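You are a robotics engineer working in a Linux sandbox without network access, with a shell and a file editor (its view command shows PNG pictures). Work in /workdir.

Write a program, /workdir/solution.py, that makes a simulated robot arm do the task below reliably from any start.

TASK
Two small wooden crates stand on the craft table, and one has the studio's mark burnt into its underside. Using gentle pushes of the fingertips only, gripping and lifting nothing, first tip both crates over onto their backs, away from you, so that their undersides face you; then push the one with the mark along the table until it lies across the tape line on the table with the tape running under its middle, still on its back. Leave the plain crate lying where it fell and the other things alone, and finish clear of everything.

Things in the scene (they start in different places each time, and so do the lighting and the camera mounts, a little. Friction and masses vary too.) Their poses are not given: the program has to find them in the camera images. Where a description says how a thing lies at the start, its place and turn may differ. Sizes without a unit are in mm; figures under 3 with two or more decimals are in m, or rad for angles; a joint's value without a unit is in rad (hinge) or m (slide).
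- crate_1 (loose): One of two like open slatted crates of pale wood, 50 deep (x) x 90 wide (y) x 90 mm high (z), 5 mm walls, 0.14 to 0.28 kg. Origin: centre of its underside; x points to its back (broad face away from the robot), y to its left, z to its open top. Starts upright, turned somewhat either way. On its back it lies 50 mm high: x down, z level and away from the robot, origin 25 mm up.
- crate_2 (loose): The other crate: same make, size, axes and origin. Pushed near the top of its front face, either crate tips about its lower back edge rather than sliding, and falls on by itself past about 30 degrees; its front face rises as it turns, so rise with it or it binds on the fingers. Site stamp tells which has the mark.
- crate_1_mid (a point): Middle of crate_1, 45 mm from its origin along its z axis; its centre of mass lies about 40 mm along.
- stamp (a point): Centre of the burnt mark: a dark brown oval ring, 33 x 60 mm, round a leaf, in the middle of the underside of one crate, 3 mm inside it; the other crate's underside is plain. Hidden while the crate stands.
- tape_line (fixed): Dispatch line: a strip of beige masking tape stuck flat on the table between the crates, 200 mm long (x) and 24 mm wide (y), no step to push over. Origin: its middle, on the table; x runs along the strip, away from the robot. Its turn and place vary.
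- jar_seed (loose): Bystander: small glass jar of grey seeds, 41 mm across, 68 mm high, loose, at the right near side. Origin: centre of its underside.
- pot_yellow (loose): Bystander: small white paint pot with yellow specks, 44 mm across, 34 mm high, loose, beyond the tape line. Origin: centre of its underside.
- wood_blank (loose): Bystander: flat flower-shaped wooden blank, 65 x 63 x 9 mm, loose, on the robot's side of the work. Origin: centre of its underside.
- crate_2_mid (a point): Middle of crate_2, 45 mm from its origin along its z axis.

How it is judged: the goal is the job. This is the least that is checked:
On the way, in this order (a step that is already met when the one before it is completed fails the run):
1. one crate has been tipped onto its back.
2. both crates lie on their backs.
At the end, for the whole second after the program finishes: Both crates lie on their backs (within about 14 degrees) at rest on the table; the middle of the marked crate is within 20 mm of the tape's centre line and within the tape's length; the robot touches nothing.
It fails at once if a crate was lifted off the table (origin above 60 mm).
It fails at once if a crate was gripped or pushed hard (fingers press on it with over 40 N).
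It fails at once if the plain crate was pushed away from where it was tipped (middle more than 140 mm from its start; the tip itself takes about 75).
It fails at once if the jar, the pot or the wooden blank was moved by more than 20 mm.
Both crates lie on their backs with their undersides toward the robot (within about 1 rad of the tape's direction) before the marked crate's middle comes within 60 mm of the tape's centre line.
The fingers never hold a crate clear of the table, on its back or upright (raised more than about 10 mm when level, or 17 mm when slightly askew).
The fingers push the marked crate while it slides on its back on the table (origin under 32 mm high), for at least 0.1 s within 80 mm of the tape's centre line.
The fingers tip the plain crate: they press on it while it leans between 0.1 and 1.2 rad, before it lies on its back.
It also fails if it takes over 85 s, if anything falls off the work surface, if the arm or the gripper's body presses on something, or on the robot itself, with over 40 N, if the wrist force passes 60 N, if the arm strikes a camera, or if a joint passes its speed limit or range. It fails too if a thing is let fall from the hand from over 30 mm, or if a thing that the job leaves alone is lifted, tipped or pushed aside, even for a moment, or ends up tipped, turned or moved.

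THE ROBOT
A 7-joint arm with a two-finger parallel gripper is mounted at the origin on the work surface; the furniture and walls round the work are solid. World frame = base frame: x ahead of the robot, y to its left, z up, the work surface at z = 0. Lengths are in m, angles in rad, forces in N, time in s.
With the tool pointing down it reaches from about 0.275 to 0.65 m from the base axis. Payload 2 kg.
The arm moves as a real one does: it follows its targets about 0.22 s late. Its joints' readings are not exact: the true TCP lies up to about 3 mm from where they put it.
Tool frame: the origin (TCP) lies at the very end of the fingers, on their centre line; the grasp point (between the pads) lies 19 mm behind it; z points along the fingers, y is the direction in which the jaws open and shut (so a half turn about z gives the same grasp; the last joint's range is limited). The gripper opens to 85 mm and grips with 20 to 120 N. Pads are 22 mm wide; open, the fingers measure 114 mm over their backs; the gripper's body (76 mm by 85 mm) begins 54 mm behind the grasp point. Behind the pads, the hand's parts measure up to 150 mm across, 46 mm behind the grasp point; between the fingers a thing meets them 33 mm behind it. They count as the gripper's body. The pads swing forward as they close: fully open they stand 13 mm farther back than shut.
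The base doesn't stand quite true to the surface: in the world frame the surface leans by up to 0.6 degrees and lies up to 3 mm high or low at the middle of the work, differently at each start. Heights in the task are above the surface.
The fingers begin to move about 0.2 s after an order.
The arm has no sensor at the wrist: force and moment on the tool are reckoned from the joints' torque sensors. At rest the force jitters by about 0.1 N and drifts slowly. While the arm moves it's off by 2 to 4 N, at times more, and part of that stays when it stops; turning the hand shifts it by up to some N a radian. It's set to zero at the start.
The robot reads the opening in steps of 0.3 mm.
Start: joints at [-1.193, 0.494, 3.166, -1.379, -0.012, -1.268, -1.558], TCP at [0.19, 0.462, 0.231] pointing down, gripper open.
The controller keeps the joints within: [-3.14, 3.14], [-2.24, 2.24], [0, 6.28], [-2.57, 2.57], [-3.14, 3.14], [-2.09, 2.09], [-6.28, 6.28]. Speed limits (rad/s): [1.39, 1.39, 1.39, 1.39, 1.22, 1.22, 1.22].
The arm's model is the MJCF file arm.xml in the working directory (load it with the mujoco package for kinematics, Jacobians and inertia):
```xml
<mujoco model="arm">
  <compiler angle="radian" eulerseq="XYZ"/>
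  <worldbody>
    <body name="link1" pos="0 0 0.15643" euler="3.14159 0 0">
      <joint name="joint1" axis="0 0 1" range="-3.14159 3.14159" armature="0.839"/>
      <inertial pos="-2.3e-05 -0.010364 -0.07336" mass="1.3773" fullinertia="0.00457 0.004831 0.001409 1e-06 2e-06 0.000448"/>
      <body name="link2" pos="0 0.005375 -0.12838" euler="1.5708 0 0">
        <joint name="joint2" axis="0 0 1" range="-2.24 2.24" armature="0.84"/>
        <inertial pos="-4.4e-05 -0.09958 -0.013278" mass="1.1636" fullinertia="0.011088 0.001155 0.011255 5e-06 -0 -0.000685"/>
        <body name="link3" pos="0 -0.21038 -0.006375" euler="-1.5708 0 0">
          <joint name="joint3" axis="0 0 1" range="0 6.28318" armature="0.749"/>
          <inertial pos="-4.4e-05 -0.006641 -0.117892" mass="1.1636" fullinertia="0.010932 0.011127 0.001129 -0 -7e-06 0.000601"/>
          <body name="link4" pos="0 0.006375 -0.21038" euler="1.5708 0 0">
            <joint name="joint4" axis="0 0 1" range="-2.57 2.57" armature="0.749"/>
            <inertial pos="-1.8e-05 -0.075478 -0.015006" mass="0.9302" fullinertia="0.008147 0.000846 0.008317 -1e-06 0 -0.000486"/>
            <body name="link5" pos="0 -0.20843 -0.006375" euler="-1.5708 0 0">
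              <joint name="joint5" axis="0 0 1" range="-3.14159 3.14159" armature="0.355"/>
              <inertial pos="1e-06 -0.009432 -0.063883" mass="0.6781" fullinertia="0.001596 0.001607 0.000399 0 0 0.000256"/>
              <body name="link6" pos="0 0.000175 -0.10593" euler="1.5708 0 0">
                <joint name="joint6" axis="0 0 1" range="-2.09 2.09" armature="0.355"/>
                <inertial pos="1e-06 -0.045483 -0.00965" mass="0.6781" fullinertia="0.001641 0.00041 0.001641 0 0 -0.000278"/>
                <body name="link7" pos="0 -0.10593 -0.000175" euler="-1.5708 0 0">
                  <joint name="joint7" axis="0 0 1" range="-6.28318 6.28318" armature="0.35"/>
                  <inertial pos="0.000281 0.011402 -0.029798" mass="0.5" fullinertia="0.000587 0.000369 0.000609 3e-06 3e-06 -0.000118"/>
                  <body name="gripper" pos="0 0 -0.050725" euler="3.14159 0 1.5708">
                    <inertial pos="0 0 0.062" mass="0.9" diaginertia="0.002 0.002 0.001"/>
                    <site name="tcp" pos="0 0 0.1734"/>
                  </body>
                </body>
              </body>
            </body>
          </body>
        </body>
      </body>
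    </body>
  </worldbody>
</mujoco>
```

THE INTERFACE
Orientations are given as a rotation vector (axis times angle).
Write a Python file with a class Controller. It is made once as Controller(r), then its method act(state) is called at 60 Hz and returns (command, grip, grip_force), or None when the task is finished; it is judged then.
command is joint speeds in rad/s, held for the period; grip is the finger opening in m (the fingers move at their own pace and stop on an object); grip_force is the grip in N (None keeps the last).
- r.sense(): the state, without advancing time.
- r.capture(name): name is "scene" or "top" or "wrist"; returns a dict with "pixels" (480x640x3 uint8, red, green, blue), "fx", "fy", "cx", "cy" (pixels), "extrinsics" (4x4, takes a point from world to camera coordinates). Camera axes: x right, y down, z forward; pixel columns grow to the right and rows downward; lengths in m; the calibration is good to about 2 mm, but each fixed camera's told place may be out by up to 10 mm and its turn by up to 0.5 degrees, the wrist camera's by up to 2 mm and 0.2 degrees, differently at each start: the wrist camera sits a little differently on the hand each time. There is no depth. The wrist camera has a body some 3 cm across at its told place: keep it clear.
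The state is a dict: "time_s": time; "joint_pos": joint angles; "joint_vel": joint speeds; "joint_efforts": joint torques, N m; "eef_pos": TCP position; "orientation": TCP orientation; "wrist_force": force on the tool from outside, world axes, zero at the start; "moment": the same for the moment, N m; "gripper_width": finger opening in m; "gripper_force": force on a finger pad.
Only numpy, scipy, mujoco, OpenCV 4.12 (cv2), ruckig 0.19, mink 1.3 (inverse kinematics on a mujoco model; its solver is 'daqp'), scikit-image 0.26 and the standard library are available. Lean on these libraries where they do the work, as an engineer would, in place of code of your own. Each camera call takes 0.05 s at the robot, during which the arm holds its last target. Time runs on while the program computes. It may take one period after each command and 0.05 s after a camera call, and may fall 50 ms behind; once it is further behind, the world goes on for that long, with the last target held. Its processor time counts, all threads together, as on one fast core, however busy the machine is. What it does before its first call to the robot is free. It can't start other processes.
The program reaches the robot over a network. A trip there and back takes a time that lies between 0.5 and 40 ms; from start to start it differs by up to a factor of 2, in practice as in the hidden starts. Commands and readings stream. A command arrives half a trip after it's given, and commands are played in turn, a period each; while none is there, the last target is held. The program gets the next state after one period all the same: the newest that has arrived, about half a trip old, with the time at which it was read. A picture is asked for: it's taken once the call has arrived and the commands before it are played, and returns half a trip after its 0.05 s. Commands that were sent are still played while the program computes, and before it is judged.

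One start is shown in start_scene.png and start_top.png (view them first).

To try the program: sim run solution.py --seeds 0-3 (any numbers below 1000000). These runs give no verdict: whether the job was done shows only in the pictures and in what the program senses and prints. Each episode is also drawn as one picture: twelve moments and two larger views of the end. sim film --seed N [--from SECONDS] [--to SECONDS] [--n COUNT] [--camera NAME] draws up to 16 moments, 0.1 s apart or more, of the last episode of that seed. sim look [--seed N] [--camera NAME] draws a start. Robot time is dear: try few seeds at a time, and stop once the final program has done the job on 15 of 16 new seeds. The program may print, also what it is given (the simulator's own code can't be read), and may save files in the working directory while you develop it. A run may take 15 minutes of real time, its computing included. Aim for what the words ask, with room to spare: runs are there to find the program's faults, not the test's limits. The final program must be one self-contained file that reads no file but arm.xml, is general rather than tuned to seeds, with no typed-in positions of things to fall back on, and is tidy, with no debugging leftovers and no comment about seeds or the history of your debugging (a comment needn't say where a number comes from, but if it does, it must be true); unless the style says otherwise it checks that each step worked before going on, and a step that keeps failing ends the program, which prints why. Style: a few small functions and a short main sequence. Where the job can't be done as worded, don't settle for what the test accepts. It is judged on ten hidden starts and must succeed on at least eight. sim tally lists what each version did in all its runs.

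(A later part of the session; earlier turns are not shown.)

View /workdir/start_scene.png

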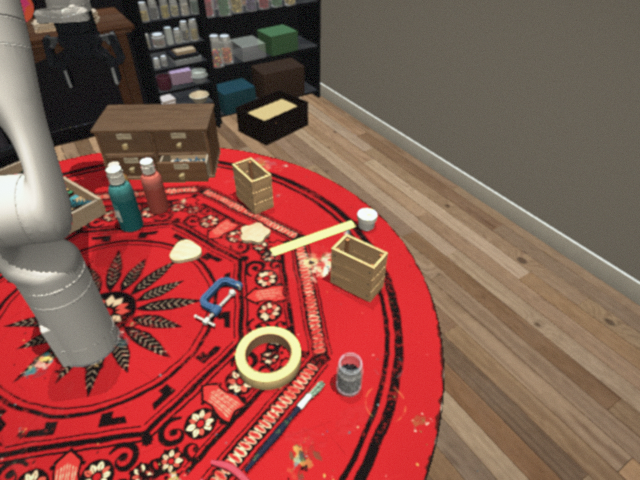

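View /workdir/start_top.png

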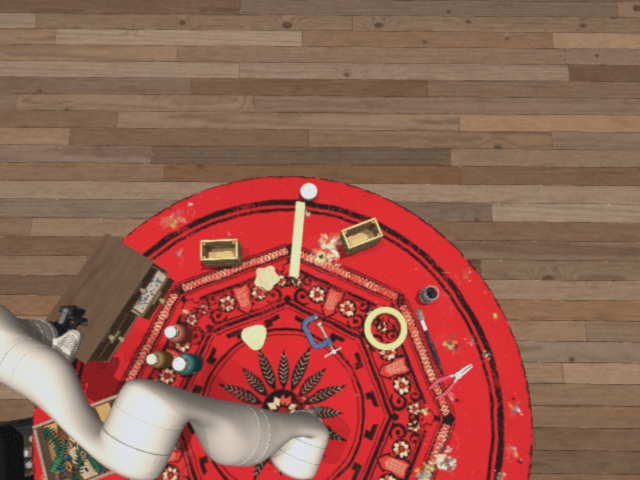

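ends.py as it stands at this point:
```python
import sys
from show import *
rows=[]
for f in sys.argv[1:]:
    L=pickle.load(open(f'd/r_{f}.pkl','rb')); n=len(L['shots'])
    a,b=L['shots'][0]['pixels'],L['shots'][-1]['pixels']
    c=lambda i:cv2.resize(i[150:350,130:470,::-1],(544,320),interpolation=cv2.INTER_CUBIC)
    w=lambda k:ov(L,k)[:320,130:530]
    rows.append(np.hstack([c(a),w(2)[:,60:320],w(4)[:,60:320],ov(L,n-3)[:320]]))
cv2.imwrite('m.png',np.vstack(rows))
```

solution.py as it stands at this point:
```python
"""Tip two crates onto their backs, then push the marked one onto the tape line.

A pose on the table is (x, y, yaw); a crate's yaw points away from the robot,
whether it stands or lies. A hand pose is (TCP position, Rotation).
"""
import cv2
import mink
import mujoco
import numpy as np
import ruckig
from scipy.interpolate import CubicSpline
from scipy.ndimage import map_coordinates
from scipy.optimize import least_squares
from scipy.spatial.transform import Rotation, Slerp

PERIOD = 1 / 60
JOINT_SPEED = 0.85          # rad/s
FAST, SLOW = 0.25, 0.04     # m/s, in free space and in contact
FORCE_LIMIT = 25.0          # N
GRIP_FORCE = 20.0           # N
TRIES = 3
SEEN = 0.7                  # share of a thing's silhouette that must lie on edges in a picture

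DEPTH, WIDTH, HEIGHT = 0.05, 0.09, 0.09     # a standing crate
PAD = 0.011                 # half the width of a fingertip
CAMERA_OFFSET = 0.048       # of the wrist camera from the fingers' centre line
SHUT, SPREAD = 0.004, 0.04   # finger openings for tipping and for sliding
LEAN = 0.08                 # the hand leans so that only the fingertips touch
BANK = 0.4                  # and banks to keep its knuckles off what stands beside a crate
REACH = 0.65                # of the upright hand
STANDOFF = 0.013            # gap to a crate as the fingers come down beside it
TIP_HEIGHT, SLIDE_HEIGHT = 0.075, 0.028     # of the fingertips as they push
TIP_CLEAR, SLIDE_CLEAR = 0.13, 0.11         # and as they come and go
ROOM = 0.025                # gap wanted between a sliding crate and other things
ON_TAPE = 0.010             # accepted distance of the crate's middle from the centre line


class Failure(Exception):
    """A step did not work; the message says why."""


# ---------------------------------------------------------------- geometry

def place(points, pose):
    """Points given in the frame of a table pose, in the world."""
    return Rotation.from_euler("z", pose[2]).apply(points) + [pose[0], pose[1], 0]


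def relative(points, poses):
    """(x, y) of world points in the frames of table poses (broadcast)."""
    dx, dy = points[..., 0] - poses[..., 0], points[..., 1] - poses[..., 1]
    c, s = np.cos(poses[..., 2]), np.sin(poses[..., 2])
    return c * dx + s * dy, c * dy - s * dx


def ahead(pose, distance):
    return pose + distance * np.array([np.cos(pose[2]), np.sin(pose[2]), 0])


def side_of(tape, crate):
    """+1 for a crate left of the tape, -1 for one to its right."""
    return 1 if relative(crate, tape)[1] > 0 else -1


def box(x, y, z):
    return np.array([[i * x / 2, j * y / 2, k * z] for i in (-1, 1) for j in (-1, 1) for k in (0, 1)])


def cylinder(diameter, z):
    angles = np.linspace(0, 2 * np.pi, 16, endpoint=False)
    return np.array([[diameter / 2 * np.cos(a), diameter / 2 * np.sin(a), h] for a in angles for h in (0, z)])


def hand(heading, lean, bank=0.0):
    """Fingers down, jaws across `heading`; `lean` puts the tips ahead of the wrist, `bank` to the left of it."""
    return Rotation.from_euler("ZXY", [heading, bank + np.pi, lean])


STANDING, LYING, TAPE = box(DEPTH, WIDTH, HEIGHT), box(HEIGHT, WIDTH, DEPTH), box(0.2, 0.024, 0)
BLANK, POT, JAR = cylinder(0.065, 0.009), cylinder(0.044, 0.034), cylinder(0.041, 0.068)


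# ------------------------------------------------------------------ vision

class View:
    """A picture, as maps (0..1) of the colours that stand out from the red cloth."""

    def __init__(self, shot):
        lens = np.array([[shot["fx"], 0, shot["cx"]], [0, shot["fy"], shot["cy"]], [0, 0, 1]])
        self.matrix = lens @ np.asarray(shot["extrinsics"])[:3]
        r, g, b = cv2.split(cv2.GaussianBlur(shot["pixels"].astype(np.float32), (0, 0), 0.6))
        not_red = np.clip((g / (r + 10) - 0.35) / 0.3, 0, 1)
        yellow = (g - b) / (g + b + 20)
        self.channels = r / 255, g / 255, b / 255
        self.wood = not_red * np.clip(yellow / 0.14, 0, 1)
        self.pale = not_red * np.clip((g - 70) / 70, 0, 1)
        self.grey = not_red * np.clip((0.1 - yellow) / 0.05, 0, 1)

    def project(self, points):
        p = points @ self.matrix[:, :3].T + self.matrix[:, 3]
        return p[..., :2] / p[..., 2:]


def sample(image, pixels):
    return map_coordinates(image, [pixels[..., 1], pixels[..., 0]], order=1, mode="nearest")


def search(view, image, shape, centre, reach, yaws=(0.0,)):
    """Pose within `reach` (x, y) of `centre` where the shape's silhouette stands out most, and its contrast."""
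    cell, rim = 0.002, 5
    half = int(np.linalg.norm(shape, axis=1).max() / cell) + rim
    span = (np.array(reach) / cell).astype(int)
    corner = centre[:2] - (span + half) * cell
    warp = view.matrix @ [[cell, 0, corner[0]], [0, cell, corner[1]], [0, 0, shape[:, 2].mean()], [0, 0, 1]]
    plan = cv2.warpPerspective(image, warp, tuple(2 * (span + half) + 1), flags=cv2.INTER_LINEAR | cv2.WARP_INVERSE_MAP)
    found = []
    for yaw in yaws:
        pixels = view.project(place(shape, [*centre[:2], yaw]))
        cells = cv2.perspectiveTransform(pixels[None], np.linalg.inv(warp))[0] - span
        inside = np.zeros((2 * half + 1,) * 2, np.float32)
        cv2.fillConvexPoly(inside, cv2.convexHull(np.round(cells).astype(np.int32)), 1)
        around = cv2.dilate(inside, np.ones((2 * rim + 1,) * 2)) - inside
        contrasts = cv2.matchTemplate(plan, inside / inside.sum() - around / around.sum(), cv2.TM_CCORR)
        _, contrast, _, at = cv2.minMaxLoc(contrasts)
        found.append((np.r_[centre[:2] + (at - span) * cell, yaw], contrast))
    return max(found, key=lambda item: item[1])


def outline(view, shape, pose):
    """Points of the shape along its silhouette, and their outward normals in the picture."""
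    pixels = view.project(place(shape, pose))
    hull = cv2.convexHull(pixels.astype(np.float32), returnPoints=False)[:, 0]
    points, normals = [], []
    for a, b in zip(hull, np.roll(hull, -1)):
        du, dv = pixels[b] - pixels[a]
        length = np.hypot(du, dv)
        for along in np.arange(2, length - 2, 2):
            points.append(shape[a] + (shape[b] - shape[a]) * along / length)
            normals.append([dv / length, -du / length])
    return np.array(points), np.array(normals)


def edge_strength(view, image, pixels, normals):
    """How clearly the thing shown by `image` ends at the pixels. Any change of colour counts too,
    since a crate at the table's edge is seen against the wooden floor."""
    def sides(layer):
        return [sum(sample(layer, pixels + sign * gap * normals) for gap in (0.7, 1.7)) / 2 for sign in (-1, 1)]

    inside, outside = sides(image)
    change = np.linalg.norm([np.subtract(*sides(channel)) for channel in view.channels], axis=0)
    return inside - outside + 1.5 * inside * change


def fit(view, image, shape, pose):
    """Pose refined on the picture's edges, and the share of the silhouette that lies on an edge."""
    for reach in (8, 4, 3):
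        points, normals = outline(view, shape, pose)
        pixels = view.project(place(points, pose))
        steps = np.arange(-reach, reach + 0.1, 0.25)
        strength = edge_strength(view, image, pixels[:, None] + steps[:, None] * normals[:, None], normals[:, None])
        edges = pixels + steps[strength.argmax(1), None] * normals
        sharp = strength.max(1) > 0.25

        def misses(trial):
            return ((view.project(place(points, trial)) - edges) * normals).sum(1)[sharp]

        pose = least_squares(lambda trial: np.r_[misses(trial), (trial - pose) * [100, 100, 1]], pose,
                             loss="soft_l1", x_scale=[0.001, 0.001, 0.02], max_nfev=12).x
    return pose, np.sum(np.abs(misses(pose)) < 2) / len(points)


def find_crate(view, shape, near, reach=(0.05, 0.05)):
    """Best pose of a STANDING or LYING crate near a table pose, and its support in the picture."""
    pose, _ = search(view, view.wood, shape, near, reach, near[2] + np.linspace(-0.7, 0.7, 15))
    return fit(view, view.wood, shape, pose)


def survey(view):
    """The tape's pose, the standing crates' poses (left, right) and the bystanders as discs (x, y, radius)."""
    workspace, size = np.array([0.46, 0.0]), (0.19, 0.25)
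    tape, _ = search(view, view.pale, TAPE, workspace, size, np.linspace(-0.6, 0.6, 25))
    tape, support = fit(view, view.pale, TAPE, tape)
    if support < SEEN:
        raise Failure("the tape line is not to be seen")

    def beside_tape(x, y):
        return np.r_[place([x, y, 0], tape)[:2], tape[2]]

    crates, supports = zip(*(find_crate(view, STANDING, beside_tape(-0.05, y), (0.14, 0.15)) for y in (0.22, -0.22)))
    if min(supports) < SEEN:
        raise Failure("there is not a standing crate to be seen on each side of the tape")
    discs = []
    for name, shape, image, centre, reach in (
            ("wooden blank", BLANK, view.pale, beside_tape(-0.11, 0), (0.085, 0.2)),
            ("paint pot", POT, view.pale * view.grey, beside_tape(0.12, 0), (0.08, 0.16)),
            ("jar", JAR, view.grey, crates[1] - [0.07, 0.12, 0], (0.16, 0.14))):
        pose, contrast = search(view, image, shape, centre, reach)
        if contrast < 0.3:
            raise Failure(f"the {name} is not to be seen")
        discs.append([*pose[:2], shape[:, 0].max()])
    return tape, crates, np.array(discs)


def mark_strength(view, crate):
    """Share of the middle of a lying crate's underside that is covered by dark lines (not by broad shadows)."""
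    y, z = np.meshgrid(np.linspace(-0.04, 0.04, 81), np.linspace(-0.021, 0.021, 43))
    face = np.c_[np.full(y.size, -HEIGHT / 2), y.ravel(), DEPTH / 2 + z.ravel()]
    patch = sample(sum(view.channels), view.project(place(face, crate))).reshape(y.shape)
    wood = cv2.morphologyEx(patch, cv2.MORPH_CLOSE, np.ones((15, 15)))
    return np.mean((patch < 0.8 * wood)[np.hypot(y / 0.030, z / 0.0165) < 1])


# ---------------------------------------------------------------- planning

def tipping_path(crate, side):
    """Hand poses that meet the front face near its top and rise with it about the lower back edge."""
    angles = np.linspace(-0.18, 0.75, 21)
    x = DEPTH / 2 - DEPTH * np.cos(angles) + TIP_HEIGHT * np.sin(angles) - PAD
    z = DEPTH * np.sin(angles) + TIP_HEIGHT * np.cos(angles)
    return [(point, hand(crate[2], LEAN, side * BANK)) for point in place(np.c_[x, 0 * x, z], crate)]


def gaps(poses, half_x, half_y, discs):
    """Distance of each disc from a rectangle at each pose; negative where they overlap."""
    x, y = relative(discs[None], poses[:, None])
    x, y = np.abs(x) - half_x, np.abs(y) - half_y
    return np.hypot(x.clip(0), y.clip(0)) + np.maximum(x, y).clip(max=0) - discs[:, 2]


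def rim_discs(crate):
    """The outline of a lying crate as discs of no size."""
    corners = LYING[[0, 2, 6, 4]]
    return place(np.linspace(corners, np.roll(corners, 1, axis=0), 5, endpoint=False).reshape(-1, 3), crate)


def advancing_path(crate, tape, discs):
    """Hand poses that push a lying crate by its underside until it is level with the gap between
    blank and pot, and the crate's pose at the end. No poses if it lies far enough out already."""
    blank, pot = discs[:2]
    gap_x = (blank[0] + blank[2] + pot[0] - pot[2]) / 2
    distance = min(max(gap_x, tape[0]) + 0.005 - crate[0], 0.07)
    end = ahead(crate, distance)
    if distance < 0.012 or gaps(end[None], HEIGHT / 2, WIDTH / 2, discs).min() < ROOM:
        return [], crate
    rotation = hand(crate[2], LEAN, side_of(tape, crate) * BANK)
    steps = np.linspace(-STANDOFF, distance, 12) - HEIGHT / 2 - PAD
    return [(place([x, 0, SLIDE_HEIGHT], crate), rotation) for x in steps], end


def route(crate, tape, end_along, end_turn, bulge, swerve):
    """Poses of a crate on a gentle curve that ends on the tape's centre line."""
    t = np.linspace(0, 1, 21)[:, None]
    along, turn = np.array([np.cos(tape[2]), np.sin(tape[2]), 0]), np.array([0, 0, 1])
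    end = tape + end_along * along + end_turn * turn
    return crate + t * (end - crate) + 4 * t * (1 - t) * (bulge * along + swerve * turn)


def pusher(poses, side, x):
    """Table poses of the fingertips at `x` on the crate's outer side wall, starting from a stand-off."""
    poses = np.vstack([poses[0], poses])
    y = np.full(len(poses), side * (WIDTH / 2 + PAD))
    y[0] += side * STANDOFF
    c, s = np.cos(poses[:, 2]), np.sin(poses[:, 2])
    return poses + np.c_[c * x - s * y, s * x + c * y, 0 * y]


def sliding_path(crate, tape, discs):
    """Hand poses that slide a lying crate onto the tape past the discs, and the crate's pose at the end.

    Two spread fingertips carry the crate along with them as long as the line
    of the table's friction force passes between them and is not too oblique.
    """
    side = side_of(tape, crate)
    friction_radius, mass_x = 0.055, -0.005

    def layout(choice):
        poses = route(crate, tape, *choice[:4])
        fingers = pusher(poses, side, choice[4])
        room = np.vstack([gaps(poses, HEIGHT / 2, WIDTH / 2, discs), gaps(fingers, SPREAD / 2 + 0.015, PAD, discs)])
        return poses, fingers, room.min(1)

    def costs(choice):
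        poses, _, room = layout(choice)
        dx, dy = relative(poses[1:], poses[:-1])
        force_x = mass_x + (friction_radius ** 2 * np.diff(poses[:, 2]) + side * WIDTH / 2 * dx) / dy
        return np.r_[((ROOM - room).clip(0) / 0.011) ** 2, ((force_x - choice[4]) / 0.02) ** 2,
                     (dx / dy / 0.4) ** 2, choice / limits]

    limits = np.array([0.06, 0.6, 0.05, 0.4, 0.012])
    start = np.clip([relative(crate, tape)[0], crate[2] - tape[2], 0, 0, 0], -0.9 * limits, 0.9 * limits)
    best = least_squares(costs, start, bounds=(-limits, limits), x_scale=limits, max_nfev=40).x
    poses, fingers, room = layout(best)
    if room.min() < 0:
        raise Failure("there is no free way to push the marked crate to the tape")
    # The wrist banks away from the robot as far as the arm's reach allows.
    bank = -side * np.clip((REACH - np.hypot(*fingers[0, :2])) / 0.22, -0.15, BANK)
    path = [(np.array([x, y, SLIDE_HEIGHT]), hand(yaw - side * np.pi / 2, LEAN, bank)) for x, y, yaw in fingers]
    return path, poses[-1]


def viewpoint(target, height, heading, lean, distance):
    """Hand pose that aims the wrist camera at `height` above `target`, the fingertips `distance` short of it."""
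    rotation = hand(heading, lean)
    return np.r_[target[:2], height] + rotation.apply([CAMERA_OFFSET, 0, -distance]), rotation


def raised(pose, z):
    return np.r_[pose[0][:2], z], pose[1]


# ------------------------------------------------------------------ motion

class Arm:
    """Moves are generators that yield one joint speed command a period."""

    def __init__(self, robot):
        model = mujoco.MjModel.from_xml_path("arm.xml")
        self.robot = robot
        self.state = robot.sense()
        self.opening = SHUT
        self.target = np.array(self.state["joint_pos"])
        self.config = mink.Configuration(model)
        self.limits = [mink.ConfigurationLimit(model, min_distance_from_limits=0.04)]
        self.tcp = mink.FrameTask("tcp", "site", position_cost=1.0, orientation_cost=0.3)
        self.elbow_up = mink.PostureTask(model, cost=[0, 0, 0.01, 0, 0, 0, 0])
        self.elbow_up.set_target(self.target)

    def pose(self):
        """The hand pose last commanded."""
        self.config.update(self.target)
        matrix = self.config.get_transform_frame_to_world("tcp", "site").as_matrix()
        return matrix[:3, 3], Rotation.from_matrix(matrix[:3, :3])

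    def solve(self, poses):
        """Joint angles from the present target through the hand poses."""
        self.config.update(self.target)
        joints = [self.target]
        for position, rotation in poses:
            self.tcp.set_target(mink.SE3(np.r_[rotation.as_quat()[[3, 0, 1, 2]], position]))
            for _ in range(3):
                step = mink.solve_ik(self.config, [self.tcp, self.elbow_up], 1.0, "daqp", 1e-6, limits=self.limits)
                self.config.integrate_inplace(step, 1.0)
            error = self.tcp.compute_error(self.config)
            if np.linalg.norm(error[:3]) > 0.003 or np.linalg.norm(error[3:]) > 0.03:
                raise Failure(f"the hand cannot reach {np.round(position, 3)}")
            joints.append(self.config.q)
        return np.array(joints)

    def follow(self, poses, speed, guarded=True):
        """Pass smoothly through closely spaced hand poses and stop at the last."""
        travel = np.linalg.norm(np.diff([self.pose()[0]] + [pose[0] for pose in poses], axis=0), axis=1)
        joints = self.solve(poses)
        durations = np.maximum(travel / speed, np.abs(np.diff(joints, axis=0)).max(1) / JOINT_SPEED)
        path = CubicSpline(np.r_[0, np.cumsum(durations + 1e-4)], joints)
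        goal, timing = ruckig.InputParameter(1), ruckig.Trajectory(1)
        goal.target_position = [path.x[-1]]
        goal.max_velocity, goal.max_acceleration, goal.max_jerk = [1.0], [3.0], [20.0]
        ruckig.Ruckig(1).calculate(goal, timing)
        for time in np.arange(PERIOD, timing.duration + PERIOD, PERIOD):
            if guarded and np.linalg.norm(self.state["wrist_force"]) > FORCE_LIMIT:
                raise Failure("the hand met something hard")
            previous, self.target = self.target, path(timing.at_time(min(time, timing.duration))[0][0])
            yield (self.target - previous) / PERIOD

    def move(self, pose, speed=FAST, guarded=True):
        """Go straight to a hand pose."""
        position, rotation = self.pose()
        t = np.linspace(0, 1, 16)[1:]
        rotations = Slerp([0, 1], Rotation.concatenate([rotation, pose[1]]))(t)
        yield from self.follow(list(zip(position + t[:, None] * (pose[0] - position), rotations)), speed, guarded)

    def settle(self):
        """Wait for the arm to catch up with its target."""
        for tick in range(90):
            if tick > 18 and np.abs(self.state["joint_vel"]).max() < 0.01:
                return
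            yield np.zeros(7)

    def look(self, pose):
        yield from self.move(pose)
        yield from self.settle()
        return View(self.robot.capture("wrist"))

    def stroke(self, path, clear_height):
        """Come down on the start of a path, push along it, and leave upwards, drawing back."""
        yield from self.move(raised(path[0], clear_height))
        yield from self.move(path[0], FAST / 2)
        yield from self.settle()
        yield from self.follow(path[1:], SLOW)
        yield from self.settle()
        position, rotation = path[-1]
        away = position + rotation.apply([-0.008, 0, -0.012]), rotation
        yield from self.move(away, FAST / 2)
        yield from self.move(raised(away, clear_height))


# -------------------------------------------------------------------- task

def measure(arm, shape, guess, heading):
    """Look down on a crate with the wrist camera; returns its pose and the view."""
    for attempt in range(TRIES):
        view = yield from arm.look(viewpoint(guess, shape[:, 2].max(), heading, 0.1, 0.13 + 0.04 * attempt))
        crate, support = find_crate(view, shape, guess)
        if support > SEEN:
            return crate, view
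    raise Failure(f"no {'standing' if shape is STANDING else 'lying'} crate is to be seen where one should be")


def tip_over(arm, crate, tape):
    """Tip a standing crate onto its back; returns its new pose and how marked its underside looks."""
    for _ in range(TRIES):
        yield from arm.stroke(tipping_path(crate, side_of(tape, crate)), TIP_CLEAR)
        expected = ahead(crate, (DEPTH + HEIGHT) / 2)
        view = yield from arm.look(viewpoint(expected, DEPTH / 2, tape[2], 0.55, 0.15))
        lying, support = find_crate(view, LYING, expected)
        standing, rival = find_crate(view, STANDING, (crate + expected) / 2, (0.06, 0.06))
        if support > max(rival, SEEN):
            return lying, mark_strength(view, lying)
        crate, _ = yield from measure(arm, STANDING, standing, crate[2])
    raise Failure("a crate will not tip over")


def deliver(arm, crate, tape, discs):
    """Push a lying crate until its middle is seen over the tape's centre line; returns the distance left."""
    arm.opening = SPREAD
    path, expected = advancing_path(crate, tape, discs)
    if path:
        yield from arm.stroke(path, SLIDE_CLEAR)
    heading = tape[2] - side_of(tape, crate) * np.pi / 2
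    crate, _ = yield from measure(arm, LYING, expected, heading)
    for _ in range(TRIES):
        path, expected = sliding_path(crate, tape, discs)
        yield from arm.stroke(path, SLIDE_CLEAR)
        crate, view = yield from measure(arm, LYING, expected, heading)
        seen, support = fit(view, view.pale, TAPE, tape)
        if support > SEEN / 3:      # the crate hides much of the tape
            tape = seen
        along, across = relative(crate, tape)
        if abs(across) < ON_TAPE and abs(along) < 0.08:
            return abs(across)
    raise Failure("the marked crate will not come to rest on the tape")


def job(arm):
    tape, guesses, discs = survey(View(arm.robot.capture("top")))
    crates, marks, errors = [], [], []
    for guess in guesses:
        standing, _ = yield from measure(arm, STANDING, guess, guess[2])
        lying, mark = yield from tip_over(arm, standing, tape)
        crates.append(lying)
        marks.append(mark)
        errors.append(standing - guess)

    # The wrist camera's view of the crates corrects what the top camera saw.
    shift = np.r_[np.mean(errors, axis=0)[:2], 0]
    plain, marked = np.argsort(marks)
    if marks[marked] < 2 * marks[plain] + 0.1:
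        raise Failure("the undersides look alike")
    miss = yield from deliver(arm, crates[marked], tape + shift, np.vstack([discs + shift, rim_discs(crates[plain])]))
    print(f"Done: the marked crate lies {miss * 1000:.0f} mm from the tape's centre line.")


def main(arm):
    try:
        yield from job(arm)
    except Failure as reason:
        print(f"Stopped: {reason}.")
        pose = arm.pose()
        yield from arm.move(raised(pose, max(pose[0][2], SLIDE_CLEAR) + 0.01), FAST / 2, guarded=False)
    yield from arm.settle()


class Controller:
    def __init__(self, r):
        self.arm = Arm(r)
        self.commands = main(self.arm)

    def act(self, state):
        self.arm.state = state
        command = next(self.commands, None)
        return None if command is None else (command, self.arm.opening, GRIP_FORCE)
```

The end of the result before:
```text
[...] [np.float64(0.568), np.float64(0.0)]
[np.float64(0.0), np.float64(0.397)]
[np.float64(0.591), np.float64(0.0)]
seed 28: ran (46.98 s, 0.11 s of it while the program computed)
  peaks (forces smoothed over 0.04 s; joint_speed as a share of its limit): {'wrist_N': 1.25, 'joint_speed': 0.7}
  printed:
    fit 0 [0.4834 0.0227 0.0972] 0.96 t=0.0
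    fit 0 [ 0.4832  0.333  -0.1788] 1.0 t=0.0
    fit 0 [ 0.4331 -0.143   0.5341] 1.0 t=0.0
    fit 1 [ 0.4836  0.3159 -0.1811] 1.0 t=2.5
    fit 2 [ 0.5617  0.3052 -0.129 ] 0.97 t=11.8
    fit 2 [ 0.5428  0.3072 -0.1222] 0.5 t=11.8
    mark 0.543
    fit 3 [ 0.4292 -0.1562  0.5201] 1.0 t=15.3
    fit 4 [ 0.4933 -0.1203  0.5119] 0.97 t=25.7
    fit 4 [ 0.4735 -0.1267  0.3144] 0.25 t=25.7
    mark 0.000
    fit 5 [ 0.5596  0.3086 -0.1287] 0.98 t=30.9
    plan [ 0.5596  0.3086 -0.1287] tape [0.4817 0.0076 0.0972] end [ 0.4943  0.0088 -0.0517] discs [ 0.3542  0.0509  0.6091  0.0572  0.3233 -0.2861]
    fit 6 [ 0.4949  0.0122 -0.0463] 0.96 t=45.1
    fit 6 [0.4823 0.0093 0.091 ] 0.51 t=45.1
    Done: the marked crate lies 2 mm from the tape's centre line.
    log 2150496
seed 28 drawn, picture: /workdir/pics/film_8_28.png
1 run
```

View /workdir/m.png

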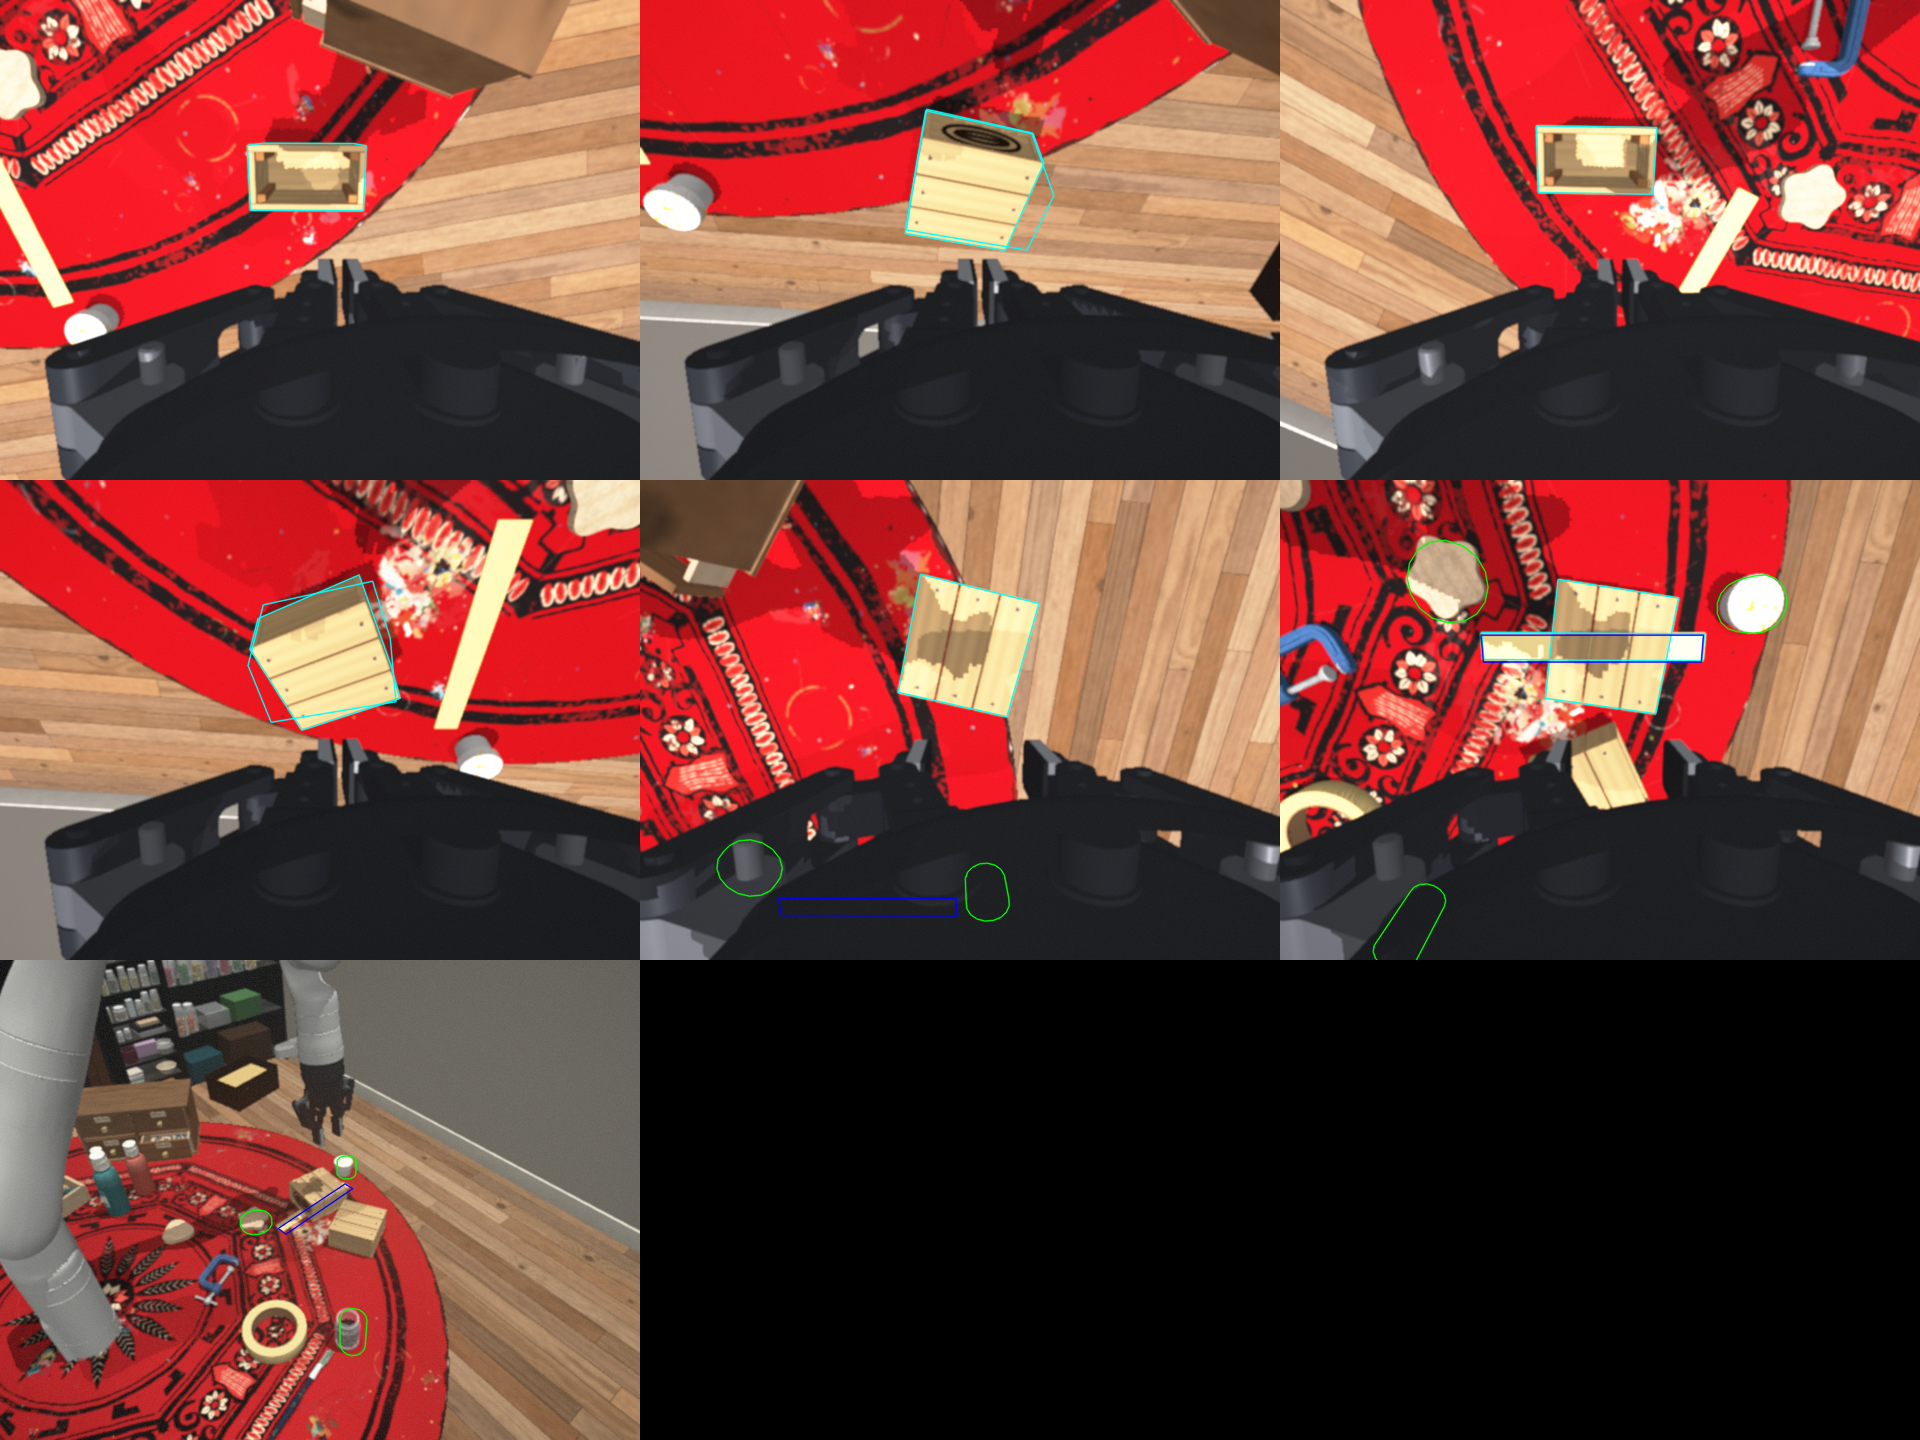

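```bash
cd /workdir; sed -i 's/2 \* marks\[plain\] + 0.1:/2 * marks[plain] + 0.06:/' solution.py; cat solution.py dbg_tail.py > dbg.py; sim run dbg.py --seeds 1000-1007 > o.txt; grep -v -e drawn -e printed -e 'fit 0' o.txt | cut -c1-170; I=($(awk '/ log /{print $2}' o.txt)); python ends.py ${I[@]:0:4}; mv m.png m2.png; python ends.py ${I[@]:4:4}
```

View /workdir/m2.png

View /workdir/m.png

```text
seed 1000: ran (43.71 s, 0.12 s of it while the program computed)
  peaks (forces smoothed over 0.04 s; joint_speed as a share of its limit): {'wrist_N': 0.93, 'joint_speed': 0.7}
    fit 1 [0.4039 0.2383 0.2681] 0.97 t=2.3
    fit 2 [0.4726 0.2559 0.2619] 0.81 t=12.5
    fit 2 [0.4555 0.2506 0.2735] 0.47 t=12.5
    mark 0.000
    fit 3 [ 0.4558 -0.2321 -0.2233] 1.0 t=16.1
    fit 4 [ 0.5267 -0.2492 -0.2116] 0.99 t=25.6
    fit 4 [ 0.5096 -0.2434 -0.1696] 0.39 t=25.6
    mark 0.502
    fit 5 [ 0.5262 -0.2499 -0.211 ] 0.85 t=27.7
    plan [ 0.5262 -0.2499 -0.211 ] tape [ 0.4839  0.0523 -0.0967] end [0.5032 0.0504 0.1014] discs [ 0.3384  0.0749  0.5954  0.0867  0.3321 -0.251 ]
    fit 6 [0.5041 0.0484 0.1056] 0.92 t=41.9
    fit 6 [ 0.4852  0.0503 -0.0885] 0.61 t=41.9
    Done: the marked crate lies 0 mm from the tape's centre line.
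    log 2151020
seed 1001: ran (45.12 s, 0.17 s of it while the program computed)
  peaks (forces smoothed over 0.04 s; joint_speed as a share of its limit): {'wrist_N': 0.97, 'joint_speed': 0.7}
    fit 1 [0.4126 0.1956 0.0705] 0.97 t=2.5
    fit 2 [0.485  0.1991 0.0697] 1.0 t=12.4
    fit 2 [0.4667 0.1982 0.0943] 0.39 t=12.4
    mark 0.573
    fit 3 [ 0.3768 -0.1943 -0.1457] 1.0 t=15.7
    fit 4 [ 0.448  -0.2049 -0.1457] 1.0 t=26.1
    fit 4 [ 0.4303 -0.2019 -0.103 ] 0.55 t=26.1
    mark 0.000
    fit 5 [0.4849 0.1985 0.0742] 1.0 t=31.2
    plan [0.4849 0.1985 0.0742] tape [ 0.4675 -0.0084  0.0677] end [ 0.475  -0.0079 -0.0026] discs [ 0.3357  0.0862  0.5812  0.0177  0.3338 -0.3157]
    fit 6 [ 0.4748 -0.0076 -0.0006] 0.95 t=43.2
    fit 6 [ 0.4687 -0.0103  0.0785] 0.51 t=43.2
    Done: the marked crate lies 2 mm from the tape's centre line.
    log 2151020
seed 1002: ran (43.43 s, 0.12 s of it while the program computed)
  peaks (forces smoothed over 0.04 s; joint_speed as a share of its limit): {'wrist_N': 1.1, 'joint_speed': 0.7}
    fit 1 [ 0.375   0.2018 -0.0491] 0.98 t=2.4
    fit 2 [ 0.4475  0.1965 -0.0479] 1.0 t=12.7
    fit 2 [0.4302 0.1988 0.033 ] 0.32 t=12.7
    mark 0.000
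    fit 3 [ 0.462  -0.2025 -0.0705] 1.0 t=16.4
    fit 4 [ 0.5342 -0.2081 -0.0686] 0.99 t=26.0
    fit 4 [ 0.5168 -0.2056  0.0031] 0.39 t=26.0
    mark 0.559
    fit 5 [ 0.5326 -0.2078 -0.0694] 1.0 t=28.1
    plan [ 0.5326 -0.2078 -0.0694] tape [ 0.5114  0.0622 -0.044 ] end [0.4883 0.0632 0.1482] discs [ 0.3815  0.057   0.5853  0.0469  0.3517 -0.3028]
    fit 6 [0.4891 0.0625 0.1449] 0.92 t=41.6
    fit 6 [ 0.5072  0.0618 -0.0423] 0.36 t=41.6
    Done: the marked crate lies 0 mm from the tape's centre line.
    log 2151020
seed 1003: ran (50.78 s, 0.12 s of it while the program computed)
  peaks (forces smoothed over 0.04 s; joint_speed as a share of its limit): {'wrist_N': 1.97, 'joint_speed': 0.7}
    fit 1 [0.3867 0.2256 0.047 ] 0.99 t=2.3
    fit 2 [0.4605 0.2275 0.0486] 1.0 t=12.4
    fit 2 [0.4446 0.2297 0.1512] 0.35 t=12.4
    mark 0.388
    fit 3 [ 0.4516 -0.1285  0.3795] 0.95 t=16.0
    fit 4 [ 0.519  -0.1021  0.3861] 1.0 t=25.8
    fit 4 [ 0.502  -0.1153 -0.2604] 0.26 t=25.8
    mark 0.000
    fit 5 [0.4832 0.229  0.026 ] 1.0 t=36.2
    plan [0.4832 0.229  0.026 ] tape [ 0.4813 -0.002   0.0595] end [ 0.4734 -0.0025  0.3118] discs [ 0.3515  0.0594  0.5991  0.0771  0.3685 -0.2983]
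    fit 6 [ 0.4731 -0.0014  0.3129] 0.89 t=48.9
    fit 6 [ 0.4804 -0.0019  0.0604] 0.44 t=48.9
    Done: the marked crate lies 1 mm from the tape's centre line.
    log 2151021
seed 1004: ran (42.13 s, 0.06 s of it while the program computed)
  peaks (forces smoothed over 0.04 s; joint_speed as a share of its limit): {'wrist_N': 1.3, 'joint_speed': 0.7}
    fit 1 [ 0.4083  0.1961 -0.1046] 1.0 t=2.5
    fit 2 [ 0.4803  0.1873 -0.1083] 1.0 t=12.7
    fit 2 [ 0.4638  0.1877 -0.1899] 0.37 t=12.7
    mark 0.593
    fit 3 [ 0.4401 -0.1378  0.0143] 1.0 t=16.0
    fit 4 [ 0.5105 -0.1369  0.0116] 0.97 t=25.4
    fit 4 [ 0.493  -0.1388 -0.0797] 0.36 t=25.4
    mark 0.000
    fit 5 [ 0.4781  0.1877 -0.1058] 1.0 t=29.7
    plan [ 0.4781  0.1877 -0.1058] tape [ 0.4847  0.0365 -0.1422] end [ 0.4675  0.039  -0.122 ] discs [ 0.3378  0.0901  0.5975  0.0855  0.3438 -0.2844]
    fit 6 [ 0.4668  0.0391 -0.1269] 0.88 t=40.3
    fit 6 [ 0.4841  0.0351 -0.1364] 0.52 t=40.3
    Done: the marked crate lies 2 mm from the tape's centre line.
    log 2151391
seed 1005: ran (43.23 s, 0.07 s of it while the program computed)
  peaks (forces smoothed over 0.04 s; joint_speed as a share of its limit): {'wrist_N': 1.34, 'joint_speed': 0.7}
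    fit 1 [ 0.4495  0.2614 -0.0023] 0.99 t=2.4
    fit 2 [ 0.5211  0.2593 -0.0105] 0.99 t=11.9
    fit 2 [0.5031 0.262  0.0457] 0.35 t=11.9
    mark 0.552
    fit 3 [ 0.423  -0.151   0.1727] 0.99 t=15.1
    fit 4 [ 0.4926 -0.1386  0.1642] 0.97 t=25.0
    fit 4 [ 0.4751 -0.1416  0.1148] 0.44 t=25.0
    mark 0.000
    fit 5 [ 0.5228  0.2627 -0.0035] 0.98 t=29.9
    plan [ 0.5228  0.2627 -0.0035] tape [0.47   0.0633 0.0521] end [ 0.4883  0.0643 -0.1091] discs [ 0.3541  0.0816  0.5938  0.0496  0.3457 -0.3213]
    fit 6 [ 0.4886  0.0676 -0.1066] 0.94 t=41.4
    fit 6 [0.4723 0.0656 0.0535] 0.52 t=41.4
    Done: the marked crate lies 1 mm from the tape's centre line.
    log 2151391
seed 1006: ran (41.48 s, 0.07 s of it while the program computed)
  peaks (forces smoothed over 0.04 s; joint_speed as a share of its limit): {'wrist_N': 1.9, 'joint_speed': 0.7}
    fit 1 [ 0.4232  0.2541 -0.1668] 1.0 t=2.4
    fit 2 [ 0.4969  0.2405 -0.174 ] 1.0 t=12.4
    fit 2 [ 0.4795  0.2452 -0.1148] 0.44 t=12.4
    mark 0.000
    fit 3 [ 0.4608 -0.168  -0.0217] 1.0 t=15.7
    fit 4 [ 0.533  -0.1691 -0.0285] 0.93 t=25.1
    fit 4 [ 0.5148 -0.1688 -0.0338] 0.57 t=25.1
    mark 0.503
    fit 5 [ 0.5348 -0.1701 -0.0191] 0.93 t=27.3
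    plan [ 0.5348 -0.1701 -0.0191] tape [ 0.4727  0.0559 -0.122 ] end [0.4952 0.0532 0.1041] discs [ 0.3395  0.1013  0.5958  0.0433  0.3124 -0.3311]
    fit 6 [0.4962 0.0496 0.0938] 0.93 t=39.6
    fit 6 [ 0.4764  0.055  -0.1254] 0.51 t=39.6
    Done: the marked crate lies 3 mm from the tape's centre line.
    log 2151425
seed 1007: ran (42.58 s, 0.07 s of it while the program computed)
  peaks (forces smoothed over 0.04 s; joint_speed as a share of its limit): {'wrist_N': 1.24, 'joint_speed': 0.7}
    fit 1 [ 0.4019  0.2305 -0.0719] 0.98 t=2.4
    fit 2 [ 0.4744  0.2233 -0.0745] 1.0 t=12.2
    fit 2 [ 0.4563  0.2262 -0.0528] 0.59 t=12.2
    mark 0.000
    fit 3 [ 0.403  -0.1915 -0.0955] 1.0 t=15.5
    fit 4 [ 0.4761 -0.1991 -0.0935] 1.0 t=25.6
    fit 4 [ 0.458  -0.1964 -0.0778] 0.51 t=25.6
    mark 0.572
    fit 5 [ 0.4779 -0.1997 -0.0939] 1.0 t=27.6
    plan [ 0.4779 -0.1997 -0.0939] tape [0.4611 0.0526 0.0973] end [0.4638 0.0529 0.1092] discs [ 0.3517  0.0899  0.5966  0.0363  0.3167 -0.3055]
    fit 6 [0.464  0.0497 0.1092] 0.91 t=40.7
    fit 6 [0.4657 0.0509 0.0909] 0.52 t=40.7
    Done: the marked crate lies 1 mm from the tape's centre line.
    log 2151452
8 run
```

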